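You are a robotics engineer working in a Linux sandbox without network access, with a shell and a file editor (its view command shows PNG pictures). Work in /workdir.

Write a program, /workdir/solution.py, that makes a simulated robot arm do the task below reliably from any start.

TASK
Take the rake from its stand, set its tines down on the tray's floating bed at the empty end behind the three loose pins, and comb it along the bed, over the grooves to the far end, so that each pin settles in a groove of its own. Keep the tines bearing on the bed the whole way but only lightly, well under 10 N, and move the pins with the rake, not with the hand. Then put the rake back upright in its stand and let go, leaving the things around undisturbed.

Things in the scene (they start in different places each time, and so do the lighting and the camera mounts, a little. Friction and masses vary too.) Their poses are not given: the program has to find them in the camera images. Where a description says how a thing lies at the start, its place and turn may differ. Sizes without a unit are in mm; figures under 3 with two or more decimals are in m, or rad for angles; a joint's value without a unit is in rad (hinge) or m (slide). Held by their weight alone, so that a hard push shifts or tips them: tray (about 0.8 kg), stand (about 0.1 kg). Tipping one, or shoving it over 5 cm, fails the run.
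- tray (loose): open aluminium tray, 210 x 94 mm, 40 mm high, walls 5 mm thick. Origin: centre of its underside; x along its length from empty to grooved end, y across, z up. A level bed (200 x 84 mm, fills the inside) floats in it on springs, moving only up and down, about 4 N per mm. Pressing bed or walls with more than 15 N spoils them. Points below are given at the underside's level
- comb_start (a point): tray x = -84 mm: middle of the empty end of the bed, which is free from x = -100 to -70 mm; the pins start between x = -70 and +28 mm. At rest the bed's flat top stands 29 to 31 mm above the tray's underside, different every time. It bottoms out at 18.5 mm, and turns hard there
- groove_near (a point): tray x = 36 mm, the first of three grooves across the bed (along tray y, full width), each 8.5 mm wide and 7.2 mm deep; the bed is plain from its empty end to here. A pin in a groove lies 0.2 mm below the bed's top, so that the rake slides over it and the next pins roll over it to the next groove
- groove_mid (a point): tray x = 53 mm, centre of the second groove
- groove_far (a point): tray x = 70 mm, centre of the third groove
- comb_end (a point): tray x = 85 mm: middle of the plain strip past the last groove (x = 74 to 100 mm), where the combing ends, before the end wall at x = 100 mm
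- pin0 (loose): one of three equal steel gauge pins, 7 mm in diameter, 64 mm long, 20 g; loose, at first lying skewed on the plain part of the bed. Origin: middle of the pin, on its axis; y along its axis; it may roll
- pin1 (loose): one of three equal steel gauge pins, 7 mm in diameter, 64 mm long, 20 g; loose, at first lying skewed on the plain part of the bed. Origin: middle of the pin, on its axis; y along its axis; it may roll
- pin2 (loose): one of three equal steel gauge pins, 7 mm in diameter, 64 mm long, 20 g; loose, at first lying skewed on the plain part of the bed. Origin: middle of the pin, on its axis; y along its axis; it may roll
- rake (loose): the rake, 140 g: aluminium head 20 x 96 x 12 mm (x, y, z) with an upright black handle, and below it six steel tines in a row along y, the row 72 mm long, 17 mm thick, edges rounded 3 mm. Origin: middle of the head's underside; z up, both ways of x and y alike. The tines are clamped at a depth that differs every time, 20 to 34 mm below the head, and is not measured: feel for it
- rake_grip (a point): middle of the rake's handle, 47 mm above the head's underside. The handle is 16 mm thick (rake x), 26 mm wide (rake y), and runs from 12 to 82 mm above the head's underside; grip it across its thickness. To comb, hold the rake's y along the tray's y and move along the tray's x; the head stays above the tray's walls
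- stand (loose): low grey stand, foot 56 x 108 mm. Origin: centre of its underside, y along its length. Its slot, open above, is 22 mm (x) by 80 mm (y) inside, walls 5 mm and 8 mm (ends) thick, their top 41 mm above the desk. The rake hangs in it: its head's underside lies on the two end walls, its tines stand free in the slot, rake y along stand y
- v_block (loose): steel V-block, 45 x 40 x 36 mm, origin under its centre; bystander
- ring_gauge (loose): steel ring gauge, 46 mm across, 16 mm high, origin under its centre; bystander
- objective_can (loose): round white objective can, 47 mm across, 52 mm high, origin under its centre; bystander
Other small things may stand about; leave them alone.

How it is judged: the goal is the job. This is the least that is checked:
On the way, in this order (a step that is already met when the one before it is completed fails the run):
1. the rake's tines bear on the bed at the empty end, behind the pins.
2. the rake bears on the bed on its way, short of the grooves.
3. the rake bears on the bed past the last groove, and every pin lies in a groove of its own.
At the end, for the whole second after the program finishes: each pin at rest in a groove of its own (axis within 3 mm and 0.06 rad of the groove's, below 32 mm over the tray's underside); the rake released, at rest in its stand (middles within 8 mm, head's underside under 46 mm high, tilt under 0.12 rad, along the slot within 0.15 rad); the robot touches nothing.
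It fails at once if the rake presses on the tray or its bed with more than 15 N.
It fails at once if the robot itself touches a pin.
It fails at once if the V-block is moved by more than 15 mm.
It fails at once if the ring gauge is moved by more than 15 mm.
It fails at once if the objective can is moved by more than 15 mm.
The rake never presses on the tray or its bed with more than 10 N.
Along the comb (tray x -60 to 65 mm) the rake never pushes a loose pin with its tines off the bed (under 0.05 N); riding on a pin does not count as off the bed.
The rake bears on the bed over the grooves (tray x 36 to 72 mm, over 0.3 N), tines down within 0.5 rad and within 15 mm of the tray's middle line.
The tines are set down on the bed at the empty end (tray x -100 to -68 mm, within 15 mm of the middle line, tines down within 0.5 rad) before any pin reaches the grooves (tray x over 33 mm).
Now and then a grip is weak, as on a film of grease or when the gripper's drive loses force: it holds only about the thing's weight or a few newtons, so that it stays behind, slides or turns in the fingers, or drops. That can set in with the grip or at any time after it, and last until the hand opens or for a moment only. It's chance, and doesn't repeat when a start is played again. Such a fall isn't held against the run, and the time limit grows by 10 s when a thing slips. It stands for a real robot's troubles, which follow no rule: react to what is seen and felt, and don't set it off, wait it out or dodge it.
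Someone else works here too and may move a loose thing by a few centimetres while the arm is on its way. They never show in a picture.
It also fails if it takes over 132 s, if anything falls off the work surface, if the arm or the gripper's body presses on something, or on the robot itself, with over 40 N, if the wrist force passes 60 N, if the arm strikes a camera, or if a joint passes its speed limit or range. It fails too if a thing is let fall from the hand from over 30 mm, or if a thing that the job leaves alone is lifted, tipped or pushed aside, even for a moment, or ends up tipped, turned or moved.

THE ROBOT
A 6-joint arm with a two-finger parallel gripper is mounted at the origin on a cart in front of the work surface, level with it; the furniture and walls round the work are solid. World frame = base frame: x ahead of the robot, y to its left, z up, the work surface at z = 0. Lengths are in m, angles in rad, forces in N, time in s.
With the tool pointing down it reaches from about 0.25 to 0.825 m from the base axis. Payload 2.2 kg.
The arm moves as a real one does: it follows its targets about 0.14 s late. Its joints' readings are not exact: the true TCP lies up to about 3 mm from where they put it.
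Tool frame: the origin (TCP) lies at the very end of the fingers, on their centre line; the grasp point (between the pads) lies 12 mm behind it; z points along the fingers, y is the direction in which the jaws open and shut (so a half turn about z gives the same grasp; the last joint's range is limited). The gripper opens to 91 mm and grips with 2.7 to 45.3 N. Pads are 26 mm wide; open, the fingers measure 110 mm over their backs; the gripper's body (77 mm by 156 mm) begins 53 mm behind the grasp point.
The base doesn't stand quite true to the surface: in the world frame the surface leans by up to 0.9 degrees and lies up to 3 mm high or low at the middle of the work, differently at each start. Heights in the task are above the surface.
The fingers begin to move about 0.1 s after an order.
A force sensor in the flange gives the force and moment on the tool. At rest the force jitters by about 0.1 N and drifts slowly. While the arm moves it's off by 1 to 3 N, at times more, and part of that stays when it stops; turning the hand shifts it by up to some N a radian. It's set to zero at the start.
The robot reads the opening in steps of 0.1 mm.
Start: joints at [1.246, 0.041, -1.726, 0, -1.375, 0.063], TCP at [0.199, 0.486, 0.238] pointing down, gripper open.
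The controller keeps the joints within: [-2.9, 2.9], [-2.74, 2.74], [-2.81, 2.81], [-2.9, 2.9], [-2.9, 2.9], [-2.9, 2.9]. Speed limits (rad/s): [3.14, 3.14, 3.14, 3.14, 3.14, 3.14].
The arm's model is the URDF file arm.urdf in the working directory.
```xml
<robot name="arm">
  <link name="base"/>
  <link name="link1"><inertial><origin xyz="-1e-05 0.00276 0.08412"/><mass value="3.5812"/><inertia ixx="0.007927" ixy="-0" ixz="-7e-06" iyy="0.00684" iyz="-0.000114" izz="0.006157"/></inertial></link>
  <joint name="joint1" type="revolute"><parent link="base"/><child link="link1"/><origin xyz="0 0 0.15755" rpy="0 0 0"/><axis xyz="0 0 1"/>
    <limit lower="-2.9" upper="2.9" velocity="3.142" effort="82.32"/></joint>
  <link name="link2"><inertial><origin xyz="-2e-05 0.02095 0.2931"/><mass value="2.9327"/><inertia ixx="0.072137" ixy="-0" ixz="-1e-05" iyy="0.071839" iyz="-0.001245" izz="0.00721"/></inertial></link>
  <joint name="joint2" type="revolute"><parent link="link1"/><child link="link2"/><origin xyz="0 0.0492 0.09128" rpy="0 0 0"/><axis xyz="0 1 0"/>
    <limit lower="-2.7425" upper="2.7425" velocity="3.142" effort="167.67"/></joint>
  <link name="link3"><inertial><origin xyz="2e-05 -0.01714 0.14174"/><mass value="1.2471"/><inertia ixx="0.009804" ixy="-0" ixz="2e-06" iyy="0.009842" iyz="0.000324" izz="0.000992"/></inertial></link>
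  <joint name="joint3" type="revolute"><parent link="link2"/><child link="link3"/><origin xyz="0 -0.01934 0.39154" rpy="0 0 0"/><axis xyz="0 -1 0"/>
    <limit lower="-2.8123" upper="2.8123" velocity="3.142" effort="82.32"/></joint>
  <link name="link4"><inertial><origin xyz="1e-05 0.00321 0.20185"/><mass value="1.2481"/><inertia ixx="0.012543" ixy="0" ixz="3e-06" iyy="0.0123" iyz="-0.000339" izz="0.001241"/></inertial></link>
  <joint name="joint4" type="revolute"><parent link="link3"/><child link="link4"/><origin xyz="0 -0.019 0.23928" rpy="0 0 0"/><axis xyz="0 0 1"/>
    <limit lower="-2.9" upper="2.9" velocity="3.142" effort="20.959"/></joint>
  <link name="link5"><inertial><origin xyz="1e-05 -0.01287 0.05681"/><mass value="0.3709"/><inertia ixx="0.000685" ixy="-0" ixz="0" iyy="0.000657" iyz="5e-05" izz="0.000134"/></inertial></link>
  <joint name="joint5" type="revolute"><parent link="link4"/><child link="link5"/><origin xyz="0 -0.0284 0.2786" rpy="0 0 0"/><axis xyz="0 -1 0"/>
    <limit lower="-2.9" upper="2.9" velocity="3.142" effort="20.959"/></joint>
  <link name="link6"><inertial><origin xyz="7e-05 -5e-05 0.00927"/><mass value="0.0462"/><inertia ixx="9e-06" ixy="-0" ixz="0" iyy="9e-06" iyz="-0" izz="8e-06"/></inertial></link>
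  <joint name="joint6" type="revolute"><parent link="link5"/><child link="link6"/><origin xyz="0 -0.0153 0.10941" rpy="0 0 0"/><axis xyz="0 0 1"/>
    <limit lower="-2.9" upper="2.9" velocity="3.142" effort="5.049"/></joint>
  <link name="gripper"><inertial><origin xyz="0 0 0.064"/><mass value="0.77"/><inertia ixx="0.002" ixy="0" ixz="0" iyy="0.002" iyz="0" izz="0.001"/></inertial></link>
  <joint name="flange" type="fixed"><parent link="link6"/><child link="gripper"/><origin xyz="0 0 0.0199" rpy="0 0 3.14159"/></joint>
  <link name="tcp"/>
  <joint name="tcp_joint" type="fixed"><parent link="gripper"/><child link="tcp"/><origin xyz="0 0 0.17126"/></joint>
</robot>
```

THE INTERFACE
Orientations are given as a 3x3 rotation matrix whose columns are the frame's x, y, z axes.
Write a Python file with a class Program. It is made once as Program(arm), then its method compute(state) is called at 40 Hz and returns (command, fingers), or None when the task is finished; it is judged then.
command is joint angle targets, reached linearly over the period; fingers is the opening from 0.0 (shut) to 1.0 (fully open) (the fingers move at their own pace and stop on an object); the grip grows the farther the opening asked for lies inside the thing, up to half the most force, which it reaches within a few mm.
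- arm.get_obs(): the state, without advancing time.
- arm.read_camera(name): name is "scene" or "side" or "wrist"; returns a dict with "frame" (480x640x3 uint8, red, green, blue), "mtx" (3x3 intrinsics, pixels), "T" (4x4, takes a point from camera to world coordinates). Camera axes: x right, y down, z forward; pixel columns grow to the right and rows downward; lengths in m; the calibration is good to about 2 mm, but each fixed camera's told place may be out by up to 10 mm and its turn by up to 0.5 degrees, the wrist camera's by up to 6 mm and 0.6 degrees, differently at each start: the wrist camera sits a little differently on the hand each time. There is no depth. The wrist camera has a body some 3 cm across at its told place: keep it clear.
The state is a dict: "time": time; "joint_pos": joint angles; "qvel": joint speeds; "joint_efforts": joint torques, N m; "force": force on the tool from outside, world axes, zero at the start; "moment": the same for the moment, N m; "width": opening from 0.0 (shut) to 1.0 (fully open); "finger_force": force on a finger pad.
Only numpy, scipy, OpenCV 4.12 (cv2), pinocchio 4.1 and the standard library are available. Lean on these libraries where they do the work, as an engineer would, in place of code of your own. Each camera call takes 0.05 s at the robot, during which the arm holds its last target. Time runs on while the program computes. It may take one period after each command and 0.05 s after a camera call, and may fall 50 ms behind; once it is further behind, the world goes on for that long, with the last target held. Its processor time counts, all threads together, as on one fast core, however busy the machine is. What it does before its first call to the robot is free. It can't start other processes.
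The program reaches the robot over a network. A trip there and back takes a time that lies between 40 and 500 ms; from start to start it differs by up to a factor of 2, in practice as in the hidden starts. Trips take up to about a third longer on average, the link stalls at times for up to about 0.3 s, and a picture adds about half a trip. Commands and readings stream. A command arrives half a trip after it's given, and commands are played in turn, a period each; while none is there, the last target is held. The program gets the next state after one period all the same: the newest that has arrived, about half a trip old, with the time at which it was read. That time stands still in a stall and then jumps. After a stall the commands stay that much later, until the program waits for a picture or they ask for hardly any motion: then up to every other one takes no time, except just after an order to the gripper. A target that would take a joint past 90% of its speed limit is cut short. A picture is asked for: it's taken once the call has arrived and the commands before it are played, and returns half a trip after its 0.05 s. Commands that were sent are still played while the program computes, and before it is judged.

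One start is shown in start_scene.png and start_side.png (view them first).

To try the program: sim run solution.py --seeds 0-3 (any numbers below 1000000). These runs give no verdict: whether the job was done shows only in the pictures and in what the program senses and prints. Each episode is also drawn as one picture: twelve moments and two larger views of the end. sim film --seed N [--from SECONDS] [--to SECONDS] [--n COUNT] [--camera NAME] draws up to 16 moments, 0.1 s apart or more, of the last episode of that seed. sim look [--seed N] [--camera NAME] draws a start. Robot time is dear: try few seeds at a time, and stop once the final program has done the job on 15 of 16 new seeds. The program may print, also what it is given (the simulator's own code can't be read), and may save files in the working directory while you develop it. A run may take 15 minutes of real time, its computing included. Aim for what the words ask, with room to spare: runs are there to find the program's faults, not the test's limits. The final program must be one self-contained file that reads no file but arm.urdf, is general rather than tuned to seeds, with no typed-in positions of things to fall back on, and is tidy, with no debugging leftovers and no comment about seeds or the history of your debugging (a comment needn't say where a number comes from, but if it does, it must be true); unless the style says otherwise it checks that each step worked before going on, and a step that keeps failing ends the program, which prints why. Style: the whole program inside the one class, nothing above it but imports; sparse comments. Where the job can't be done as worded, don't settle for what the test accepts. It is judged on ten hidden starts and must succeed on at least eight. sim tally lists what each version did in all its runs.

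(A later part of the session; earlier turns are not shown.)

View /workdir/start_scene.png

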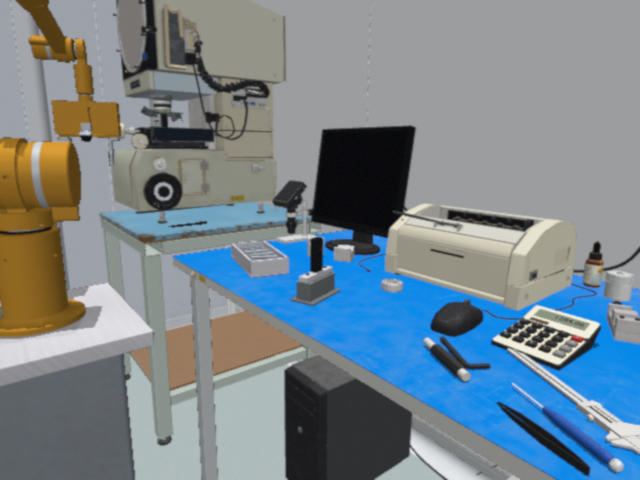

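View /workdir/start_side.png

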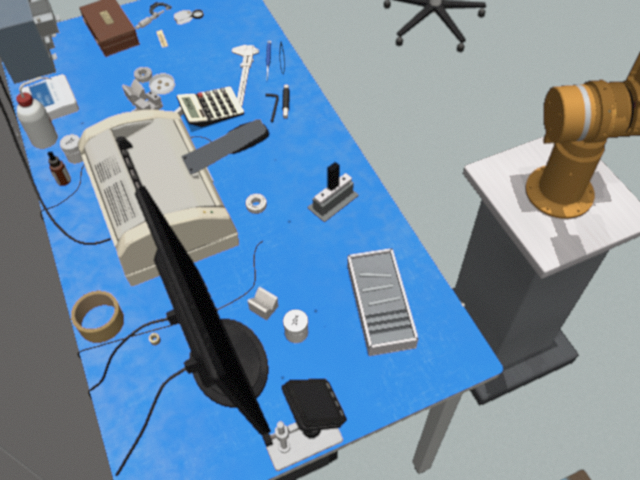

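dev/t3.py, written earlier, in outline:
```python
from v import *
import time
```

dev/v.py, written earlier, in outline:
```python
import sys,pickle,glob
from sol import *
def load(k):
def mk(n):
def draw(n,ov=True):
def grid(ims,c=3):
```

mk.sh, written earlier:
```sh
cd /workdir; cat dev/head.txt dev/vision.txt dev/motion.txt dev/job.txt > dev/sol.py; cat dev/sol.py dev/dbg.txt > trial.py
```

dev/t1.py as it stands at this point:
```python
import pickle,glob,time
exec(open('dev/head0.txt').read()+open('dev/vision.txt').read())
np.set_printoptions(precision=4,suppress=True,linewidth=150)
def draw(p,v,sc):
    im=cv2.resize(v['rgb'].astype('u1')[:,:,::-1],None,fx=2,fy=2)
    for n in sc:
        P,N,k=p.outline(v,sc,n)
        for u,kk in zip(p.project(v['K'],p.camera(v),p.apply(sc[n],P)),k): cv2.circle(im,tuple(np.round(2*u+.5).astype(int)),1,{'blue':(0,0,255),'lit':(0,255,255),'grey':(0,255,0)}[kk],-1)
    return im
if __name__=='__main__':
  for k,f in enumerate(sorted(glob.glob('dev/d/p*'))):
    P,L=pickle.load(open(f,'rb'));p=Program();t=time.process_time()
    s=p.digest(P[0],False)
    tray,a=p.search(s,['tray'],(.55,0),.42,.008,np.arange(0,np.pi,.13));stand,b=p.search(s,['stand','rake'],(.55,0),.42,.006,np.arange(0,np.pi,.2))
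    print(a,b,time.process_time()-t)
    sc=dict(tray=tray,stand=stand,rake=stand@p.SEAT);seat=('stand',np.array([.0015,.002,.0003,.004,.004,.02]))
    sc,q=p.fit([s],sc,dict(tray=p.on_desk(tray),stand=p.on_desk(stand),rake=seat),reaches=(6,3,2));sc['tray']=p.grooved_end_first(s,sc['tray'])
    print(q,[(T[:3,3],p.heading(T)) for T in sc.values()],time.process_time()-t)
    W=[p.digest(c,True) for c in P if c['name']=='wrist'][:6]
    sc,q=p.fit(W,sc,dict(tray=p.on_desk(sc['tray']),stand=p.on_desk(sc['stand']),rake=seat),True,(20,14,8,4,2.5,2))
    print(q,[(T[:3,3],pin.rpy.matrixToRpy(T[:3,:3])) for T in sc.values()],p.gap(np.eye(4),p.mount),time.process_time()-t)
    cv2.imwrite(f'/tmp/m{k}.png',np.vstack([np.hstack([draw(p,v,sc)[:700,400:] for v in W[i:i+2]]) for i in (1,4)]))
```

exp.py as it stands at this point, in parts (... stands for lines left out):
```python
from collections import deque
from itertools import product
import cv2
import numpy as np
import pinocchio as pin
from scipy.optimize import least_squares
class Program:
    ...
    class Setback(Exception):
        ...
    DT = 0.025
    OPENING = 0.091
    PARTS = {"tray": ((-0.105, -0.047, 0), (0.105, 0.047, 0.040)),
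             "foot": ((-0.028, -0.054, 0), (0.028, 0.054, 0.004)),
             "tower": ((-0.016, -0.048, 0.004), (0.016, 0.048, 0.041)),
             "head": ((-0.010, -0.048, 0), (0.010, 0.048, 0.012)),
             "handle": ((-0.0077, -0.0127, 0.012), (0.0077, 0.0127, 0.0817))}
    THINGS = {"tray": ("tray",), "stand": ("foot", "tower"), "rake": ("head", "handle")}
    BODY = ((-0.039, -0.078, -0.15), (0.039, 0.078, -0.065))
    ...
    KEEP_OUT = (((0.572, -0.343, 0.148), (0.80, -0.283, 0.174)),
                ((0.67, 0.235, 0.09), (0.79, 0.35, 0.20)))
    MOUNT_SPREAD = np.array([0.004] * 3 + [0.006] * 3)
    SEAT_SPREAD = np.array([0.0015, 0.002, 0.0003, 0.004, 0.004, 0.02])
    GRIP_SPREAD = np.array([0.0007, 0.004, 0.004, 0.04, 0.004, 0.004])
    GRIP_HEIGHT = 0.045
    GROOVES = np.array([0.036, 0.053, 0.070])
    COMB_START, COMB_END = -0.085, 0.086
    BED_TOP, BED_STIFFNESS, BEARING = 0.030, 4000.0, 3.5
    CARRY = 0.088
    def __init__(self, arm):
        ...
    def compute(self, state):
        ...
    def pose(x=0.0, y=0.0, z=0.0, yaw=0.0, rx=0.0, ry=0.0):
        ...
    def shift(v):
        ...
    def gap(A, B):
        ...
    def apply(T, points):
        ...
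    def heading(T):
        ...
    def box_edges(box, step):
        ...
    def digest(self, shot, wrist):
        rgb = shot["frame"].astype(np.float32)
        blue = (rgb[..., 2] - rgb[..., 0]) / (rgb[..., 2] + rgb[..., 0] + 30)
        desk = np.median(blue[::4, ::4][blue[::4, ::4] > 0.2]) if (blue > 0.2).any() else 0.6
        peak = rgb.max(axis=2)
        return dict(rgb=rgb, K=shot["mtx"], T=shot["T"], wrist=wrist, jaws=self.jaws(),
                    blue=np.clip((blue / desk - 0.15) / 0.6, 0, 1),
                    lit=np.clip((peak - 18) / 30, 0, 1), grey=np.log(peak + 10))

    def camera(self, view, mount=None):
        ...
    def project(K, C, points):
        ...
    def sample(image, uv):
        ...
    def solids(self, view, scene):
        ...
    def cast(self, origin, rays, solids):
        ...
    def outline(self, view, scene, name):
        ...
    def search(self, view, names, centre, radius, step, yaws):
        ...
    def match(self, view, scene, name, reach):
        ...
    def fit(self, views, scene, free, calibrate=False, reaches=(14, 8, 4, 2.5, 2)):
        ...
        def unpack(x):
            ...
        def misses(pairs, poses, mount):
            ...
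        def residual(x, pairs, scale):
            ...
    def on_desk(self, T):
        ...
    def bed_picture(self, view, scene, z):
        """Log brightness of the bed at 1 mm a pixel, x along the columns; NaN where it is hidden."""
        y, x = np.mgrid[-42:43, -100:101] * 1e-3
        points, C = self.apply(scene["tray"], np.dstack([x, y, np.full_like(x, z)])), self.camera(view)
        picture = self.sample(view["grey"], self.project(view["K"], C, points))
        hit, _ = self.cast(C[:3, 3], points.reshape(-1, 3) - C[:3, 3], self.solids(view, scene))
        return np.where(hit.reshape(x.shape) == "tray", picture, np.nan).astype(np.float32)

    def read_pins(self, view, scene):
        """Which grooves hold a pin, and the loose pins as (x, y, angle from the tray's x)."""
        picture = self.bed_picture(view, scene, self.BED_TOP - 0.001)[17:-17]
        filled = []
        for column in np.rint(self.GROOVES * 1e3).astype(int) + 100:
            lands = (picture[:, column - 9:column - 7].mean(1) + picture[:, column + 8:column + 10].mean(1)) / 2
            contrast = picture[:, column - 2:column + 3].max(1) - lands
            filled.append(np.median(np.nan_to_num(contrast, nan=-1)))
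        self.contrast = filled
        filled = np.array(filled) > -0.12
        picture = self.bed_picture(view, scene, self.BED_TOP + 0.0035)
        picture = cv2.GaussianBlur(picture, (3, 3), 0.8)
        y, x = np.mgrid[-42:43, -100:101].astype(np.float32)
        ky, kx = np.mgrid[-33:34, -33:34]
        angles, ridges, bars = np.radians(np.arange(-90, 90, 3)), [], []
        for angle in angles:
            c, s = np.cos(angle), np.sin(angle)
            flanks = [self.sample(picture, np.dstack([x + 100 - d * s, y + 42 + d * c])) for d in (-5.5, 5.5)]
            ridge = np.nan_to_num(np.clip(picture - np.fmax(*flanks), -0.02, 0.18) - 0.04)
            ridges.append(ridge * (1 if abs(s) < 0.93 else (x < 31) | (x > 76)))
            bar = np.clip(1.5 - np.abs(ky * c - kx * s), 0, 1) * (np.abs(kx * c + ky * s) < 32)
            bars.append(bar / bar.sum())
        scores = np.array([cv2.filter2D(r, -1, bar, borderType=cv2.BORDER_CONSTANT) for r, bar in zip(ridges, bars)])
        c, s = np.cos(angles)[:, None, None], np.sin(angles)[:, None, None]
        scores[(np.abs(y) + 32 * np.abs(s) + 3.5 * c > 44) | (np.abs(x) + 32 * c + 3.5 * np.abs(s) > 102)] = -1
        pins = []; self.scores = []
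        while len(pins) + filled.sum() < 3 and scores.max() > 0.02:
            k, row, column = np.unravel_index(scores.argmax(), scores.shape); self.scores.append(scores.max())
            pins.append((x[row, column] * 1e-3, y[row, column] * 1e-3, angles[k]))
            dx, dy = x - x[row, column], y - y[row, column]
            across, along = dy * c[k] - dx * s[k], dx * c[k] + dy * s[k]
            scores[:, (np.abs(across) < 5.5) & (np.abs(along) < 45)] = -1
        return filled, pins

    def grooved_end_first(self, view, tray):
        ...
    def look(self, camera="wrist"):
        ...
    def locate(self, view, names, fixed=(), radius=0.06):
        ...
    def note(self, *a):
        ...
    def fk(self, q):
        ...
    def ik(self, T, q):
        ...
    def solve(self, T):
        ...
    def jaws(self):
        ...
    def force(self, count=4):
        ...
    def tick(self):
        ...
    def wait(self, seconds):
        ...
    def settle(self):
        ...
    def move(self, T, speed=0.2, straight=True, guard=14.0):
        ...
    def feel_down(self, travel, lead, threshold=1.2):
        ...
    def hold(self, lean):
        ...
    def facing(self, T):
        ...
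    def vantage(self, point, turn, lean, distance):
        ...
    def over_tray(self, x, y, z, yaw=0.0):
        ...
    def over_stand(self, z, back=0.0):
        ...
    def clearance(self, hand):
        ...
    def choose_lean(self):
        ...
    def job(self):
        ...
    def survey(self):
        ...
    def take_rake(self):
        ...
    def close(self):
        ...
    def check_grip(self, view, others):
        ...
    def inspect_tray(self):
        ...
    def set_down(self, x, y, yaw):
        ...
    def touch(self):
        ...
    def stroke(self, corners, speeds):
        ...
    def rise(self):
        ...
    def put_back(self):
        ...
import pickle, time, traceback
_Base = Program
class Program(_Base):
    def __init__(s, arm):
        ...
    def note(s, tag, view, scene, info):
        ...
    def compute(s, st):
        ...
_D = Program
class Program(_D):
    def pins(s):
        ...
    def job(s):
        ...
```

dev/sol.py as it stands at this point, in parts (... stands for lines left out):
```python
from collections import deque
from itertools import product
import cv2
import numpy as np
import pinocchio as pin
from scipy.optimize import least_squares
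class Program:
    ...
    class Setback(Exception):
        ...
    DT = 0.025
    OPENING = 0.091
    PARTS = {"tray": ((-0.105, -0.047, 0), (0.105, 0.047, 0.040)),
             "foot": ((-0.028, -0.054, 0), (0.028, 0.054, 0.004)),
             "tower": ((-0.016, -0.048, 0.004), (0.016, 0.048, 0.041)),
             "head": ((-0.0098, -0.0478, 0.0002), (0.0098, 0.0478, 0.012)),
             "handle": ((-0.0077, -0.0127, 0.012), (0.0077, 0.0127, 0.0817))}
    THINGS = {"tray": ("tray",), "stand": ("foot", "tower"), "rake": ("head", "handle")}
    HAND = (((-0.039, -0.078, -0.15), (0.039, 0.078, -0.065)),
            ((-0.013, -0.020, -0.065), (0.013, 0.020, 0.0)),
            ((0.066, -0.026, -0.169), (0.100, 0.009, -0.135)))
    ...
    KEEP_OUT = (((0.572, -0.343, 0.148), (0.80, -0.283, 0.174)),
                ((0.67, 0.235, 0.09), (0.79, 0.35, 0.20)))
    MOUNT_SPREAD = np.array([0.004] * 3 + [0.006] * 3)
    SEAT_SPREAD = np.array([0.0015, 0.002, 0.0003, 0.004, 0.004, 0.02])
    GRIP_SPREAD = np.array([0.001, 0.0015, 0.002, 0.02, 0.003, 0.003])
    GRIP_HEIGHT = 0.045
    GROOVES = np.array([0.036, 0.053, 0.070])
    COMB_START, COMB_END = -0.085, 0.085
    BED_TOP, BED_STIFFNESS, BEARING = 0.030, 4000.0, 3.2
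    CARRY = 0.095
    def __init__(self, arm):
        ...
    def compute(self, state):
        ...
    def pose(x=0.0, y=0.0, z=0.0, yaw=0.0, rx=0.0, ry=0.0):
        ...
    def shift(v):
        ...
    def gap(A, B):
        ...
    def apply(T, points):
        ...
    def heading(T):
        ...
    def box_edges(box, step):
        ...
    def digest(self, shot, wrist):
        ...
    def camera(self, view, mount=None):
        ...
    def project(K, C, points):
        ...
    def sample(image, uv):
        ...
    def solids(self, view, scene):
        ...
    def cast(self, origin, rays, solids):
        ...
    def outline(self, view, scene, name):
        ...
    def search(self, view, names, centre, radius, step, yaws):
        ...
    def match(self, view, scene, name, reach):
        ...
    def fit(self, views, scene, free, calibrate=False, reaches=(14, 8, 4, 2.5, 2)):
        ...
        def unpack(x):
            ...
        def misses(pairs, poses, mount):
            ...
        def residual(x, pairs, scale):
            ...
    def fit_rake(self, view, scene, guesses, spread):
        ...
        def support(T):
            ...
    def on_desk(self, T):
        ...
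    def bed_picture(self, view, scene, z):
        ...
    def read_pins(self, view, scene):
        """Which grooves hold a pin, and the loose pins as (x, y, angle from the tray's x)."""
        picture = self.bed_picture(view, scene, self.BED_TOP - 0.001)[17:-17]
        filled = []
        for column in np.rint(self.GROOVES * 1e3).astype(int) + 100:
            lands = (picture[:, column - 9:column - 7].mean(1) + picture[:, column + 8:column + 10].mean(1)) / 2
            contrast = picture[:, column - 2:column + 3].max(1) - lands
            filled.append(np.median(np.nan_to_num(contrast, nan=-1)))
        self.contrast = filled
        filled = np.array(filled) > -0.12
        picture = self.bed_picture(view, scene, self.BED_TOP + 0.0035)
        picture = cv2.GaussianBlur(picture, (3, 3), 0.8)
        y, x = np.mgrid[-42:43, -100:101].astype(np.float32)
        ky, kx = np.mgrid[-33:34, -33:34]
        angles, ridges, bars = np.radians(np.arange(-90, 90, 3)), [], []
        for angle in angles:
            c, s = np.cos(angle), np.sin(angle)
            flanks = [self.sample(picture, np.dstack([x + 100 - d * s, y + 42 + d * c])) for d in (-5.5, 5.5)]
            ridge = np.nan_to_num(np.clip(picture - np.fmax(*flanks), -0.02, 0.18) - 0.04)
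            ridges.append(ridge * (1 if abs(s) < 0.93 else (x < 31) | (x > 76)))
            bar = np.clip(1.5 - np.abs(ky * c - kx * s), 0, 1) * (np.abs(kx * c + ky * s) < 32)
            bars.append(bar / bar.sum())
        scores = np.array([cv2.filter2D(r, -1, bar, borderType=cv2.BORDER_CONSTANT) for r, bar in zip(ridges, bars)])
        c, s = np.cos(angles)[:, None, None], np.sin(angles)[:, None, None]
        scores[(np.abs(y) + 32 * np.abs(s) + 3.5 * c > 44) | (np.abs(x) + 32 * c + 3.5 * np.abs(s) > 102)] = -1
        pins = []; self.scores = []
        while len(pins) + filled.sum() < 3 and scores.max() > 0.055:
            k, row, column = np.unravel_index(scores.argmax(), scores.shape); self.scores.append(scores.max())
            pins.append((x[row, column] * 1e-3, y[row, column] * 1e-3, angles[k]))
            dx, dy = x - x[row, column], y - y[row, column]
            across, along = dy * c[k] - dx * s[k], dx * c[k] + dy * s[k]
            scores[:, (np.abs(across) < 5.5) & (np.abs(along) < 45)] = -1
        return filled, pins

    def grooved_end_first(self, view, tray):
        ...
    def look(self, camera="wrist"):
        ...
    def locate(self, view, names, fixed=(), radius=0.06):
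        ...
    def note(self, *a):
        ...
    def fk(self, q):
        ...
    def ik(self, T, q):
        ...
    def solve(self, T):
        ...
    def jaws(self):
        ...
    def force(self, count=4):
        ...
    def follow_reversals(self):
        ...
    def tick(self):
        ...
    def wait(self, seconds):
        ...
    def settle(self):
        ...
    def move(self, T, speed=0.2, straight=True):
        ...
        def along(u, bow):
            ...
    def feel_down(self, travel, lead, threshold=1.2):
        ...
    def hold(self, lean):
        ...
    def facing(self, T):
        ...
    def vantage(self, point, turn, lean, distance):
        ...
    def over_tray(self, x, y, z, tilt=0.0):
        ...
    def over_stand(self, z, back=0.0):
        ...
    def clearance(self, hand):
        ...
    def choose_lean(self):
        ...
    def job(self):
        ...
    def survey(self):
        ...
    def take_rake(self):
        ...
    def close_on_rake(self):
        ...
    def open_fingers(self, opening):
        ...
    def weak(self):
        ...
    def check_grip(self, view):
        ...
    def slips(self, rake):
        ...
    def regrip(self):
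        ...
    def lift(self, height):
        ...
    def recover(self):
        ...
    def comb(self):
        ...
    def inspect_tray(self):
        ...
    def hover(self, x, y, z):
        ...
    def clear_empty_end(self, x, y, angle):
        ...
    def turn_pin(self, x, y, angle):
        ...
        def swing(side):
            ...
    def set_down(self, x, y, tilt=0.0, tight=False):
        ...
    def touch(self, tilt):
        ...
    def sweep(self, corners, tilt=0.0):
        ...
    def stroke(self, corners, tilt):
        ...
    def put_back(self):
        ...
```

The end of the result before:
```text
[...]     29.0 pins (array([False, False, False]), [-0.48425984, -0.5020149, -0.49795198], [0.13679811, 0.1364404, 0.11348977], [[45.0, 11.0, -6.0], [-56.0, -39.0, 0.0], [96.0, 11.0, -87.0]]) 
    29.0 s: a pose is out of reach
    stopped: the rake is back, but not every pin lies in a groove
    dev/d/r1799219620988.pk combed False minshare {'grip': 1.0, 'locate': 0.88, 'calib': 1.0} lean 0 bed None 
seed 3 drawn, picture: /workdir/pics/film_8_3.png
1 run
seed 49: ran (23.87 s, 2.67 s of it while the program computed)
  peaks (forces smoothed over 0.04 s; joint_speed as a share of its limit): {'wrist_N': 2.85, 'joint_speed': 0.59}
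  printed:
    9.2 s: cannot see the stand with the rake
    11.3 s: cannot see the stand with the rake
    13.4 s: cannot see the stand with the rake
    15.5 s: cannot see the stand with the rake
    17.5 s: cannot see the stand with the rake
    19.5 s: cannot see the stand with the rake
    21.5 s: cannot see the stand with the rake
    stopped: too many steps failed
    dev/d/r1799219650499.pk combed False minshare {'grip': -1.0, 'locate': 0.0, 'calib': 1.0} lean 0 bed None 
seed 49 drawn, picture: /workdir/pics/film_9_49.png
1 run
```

```bash
cd /workdir; python - <<'E'
import sys;sys.path.insert(0,'dev')
from t3 import *
N,L=load(-2);a=[n for n in N if n['tag']=='pins'][0];N2,_=load(-1)
p,v=mk(a);im=np.zeros((480,640,3),'u1');b=pinpic(p,v,a['scene'])[0];im[:b.shape[0],:b.shape[1]]=b
print([n['info'] for n in N2[:6]])
cv2.imwrite('/tmp/a.png',grid([draw(a),im,draw(N2[3]),draw(N2[4])],2))
E
```

View /tmp/a.png

```text
[{'tray': 1.0}, {'tray': 1.0}, {'tray': 1.0}, {'stand': 1.0, 'rake': 0.0}, {'stand': 1.0, 'rake': 0.0}, {'stand': 1.0, 'rake': 0.0}]
```

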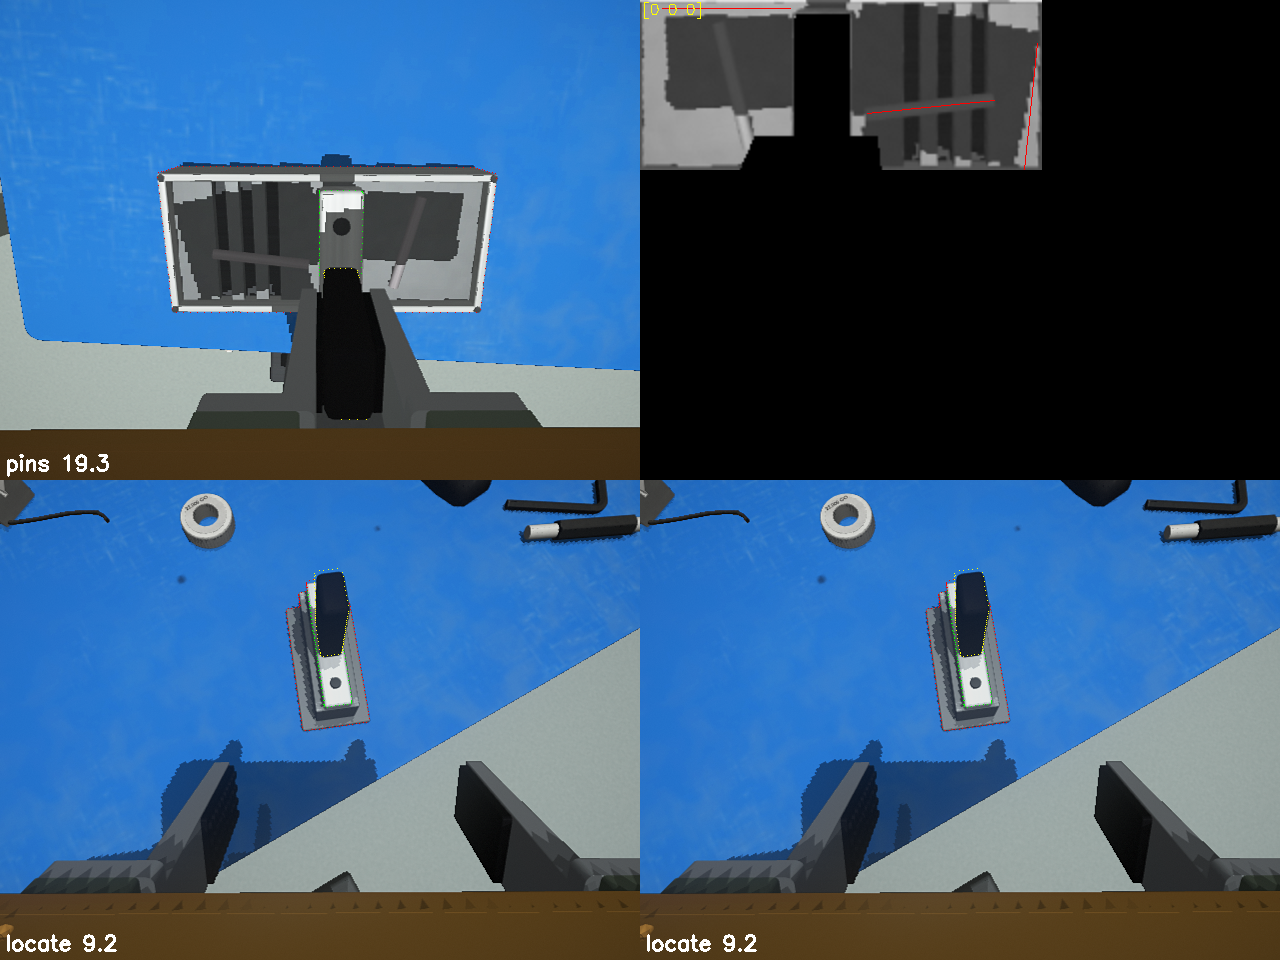

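```bash
cd /workdir; python - <<'E'
import sys;sys.path.insert(0,'dev')
from v import *
for k in (0,-2,-1):
  N,L=load(k)
  for n in N[:5]:
    f=n['frame'];print(k,np.percentile(f.reshape(-1,3),[.2,1],axis=0).ravel(),f[370,222],f[370,475])
f=N[3]['frame'];print(f[110,332],f[150,332],f[150,360],f[180,308],f[240,330],f[460,320],f[460,20],f[460,620],f[70,500],f[10,450])
E
```

```text
0 [4. 4. 5. 6. 6. 7.] [10 11 10] [8 9 9]
0 [3. 3. 4. 5. 5. 6.] [ 7  8 10] [3 4 4]
0 [4. 4. 5. 6. 6. 7.] [10 11 10] [8 9 9]
0 [3. 4. 4. 6. 6. 7.] [8 7 8] [4 6 5]
0 [5. 5. 6. 7. 8. 8.] [ 8 10 11] [7 8 6]
-2 [7. 6. 7. 9. 9. 9.] [19 19 19] [8 8 7]
-2 [4. 4. 4. 6. 6. 7.] [12 35 65] [5 4 4]
-2 [7. 6. 7. 9. 9. 9.] [19 19 19] [8 8 7]
-2 [5. 5. 5. 8. 8. 8.] [10 17 27] [8 8 8]
-2 [ 7.  7.  7.  9.  9. 10.] [13 23 32] [ 9 11 11]
-1 [ 6.  8. 12. 10. 17. 16.] [22 31 46] [ 8 10 14]
-1 [ 5.  6.  7.  8. 11. 14.] [13 17 23] [ 6  8 12]
-1 [ 6.  8. 12. 10. 17. 16.] [22 31 46] [ 8 10 14]
-1 [ 7.  7.  7. 12. 16. 18.] [22 25 28] [ 7 10 11]
-1 [ 7.  7.  7. 12. 16. 18.] [22 25 28] [ 7 10 11]
[27 36 54] [20 28 44] [ 57 126 204] [54 62 72] [103 111 119] [87 63 29] [80 58 27] [80 58 23] [ 46 119 201] [11 15 24]
```

```bash
cd /workdir; python - <<'E'
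s=open('dev/vision.txt').read()
s=s.replace('''        rgb = shot["frame"].astype(np.float32)
''','''        rgb = shot["frame"].astype(np.float32)
        # Glare lays a blurred copy over the picture; the darkest pixels tell how strong it is.
        veil = cv2.GaussianBlur(cv2.resize(rgb, (40, 30), interpolation=cv2.INTER_AREA), (0, 0), 3)
        glare = np.percentile(rgb[2::4, 2::4, 2] / (cv2.resize(veil, (160, 120))[..., 2] + 1), 1)
        rgb = np.maximum(rgb - min(glare, 0.25) * cv2.resize(veil, (640, 480)), 0)
''')
s=s.replace("peak = rgb.max(axis=2)","peak = cv2.max(cv2.max(rgb[..., 0], rgb[..., 1]), rgb[..., 2])")
s=s.replace("dict(rgb=rgb, K","dict(rgb=shot[\"frame\"], K").replace("(peak - 18) / 30","(peak - 15) / 28")
s=s.replace('''        hit, _ = self.cast(C[:3, 3], points.reshape(-1, 3) - C[:3, 3], self.solids(view, scene))
        return np.where(hit.reshape(x.shape) == "tray", picture, np.nan).astype(np.float32)
''','''        hit, reach = self.cast(C[:3, 3], points.reshape(-1, 3) - C[:3, 3], self.solids(view, scene))
        rim = self.apply(np.linalg.inv(scene["tray"]), C[:3, 3] + (points - C[:3, 3]) * reach.reshape(*x.shape, 1))
        shown = (hit.reshape(x.shape) == "tray") & (np.abs(rim[..., :2]) < (0.0995, 0.0415)).all(2)
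        return np.where(shown, picture, np.nan).astype(np.float32)
''')
s=s.replace('''            ridge = np.nan_to_num(np.clip(picture - np.fmax(*flanks), -0.02, 0.18) - 0.04)
''','''            # A pin is a little brighter than the bed on both sides; a gap between shadows is much brighter.
            ridge = np.interp(picture - np.fmax(*flanks), (-0.02, 0.16, 0.45, 0.6), (-0.06, 0.12, 0.12, -0.03))
            ridge = np.nan_to_num(ridge) * np.where(np.isnan(flanks).any(0), 0.6, 1)
''').replace("scores.max() > 0.055","scores.max() > 0.05")
open('dev/vision.txt','w').write(s)
E
sh dev/mk.sh; cat > dev/t6.py <<'E'
from t3 import *
ims=[]
for k in range(int(sys.argv[1]),0):
    N,L=load(k)
    for n in [n for n in N if n['tag'] in ('pins','calib')][:int(sys.argv[2])]:
        p,v=mk(n);im,f,P=pinpic(p,v,n['scene']);ims.append(im);print(k,np.array(p.contrast),np.array(p.scores),(np.array(P).reshape(-1,3)*(1e3,1e3,57.3)).round().tolist())
cv2.imwrite('/tmp/a.png',grid(ims,4))
E
OMP_NUM_THREADS=1 python dev/t6.py -4 4; python - <<'E'
import sys;sys.path.insert(0,'dev')
from v import *
for k in (0,1,2,3):
  N,L=load(k)
  for n in [n for n in N if n['tag']=='locate' and 'stand' in n['scene']][:3]:
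    p,v=mk(n);sc=n['scene'];print(k,p.fit([v],sc,dict(stand=p.on_desk(sc['stand']),rake=('stand',p.SEAT_SPREAD)))[1])
E
```

View /tmp/a.png

```text
-4 [-0.6273 -0.6076 -0.6037] [0.1066 0.0999 0.0771] [[10.0, -4.0, 75.0], [-52.0, 4.0, -81.0], [-22.0, 4.0, 69.0]]
-3 [-0.5906 -0.5989 -0.5815] [0.1189 0.1181 0.0725] [[-22.0, 2.0, 75.0], [-52.0, 3.0, 72.0], [44.0, 13.0, 18.0]]
-3 [-0.6003 -0.802  -1.1416] [0.0765 0.0709] [[-51.0, 2.0, 72.0], [-20.0, 2.0, 75.0]]
-3 [-1. -1. -1.] [0.1029 0.0934] [[-54.0, 2.0, 72.0], [-23.0, 3.0, 78.0]]
-3 [-1. -1. -1.] [0.1017 0.0891 0.0507] [[-54.0, 2.0, 72.0], [-23.0, 3.0, 78.0], [31.0, 13.0, 24.0]]
-2 [-0.5641 -0.5994 -1.0867] [0.1    0.0798 0.0664] [[-21.0, -4.0, -90.0], [43.0, 12.0, -6.0], [-53.0, 0.0, 78.0]]
-2 [-0.6111 -0.6449 -0.6397] [0.0869 0.0817] [[45.0, 12.0, -6.0], [-54.0, 0.0, 75.0]]
-2 [-0.6152 -0.6429 -0.6449] [0.0834 0.0806] [[45.0, 12.0, -6.0], [-54.0, -1.0, 75.0]]
-2 [-0.618  -0.6428 -0.6432] [0.0835 0.0777] [[45.0, 12.0, -6.0], [-54.0, -1.0, 75.0]]
-1 [-0.1895 -0.5161 -0.5498] [0.114  0.0868 0.0714] [[-22.0, -3.0, -87.0], [-73.0, 7.0, -63.0], [-10.0, -16.0, 48.0]]
0 {'stand': 0.9931972789115646, 'rake': 0.9178082191780822}
0 {'stand': 1.0, 'rake': 0.9583333333333334}
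0 {'stand': 1.0, 'rake': 0.8936170212765957}
1 {'stand': 1.0, 'rake': 0.9066666666666666}
1 {'stand': 1.0, 'rake': 0.92}
1 {'stand': 1.0, 'rake': 0.9178082191780822}
2 {'stand': 1.0, 'rake': 0.88}
2 {'stand': 1.0, 'rake': 0.9722222222222222}
2 {'stand': 1.0, 'rake': 0.8928571428571429}
3 {'stand': 1.0, 'rake': 0.9210526315789473}
3 {'stand': 1.0, 'rake': 0.9210526315789473}
3 {'stand': 1.0, 'rake': 0.9078947368421053}
```

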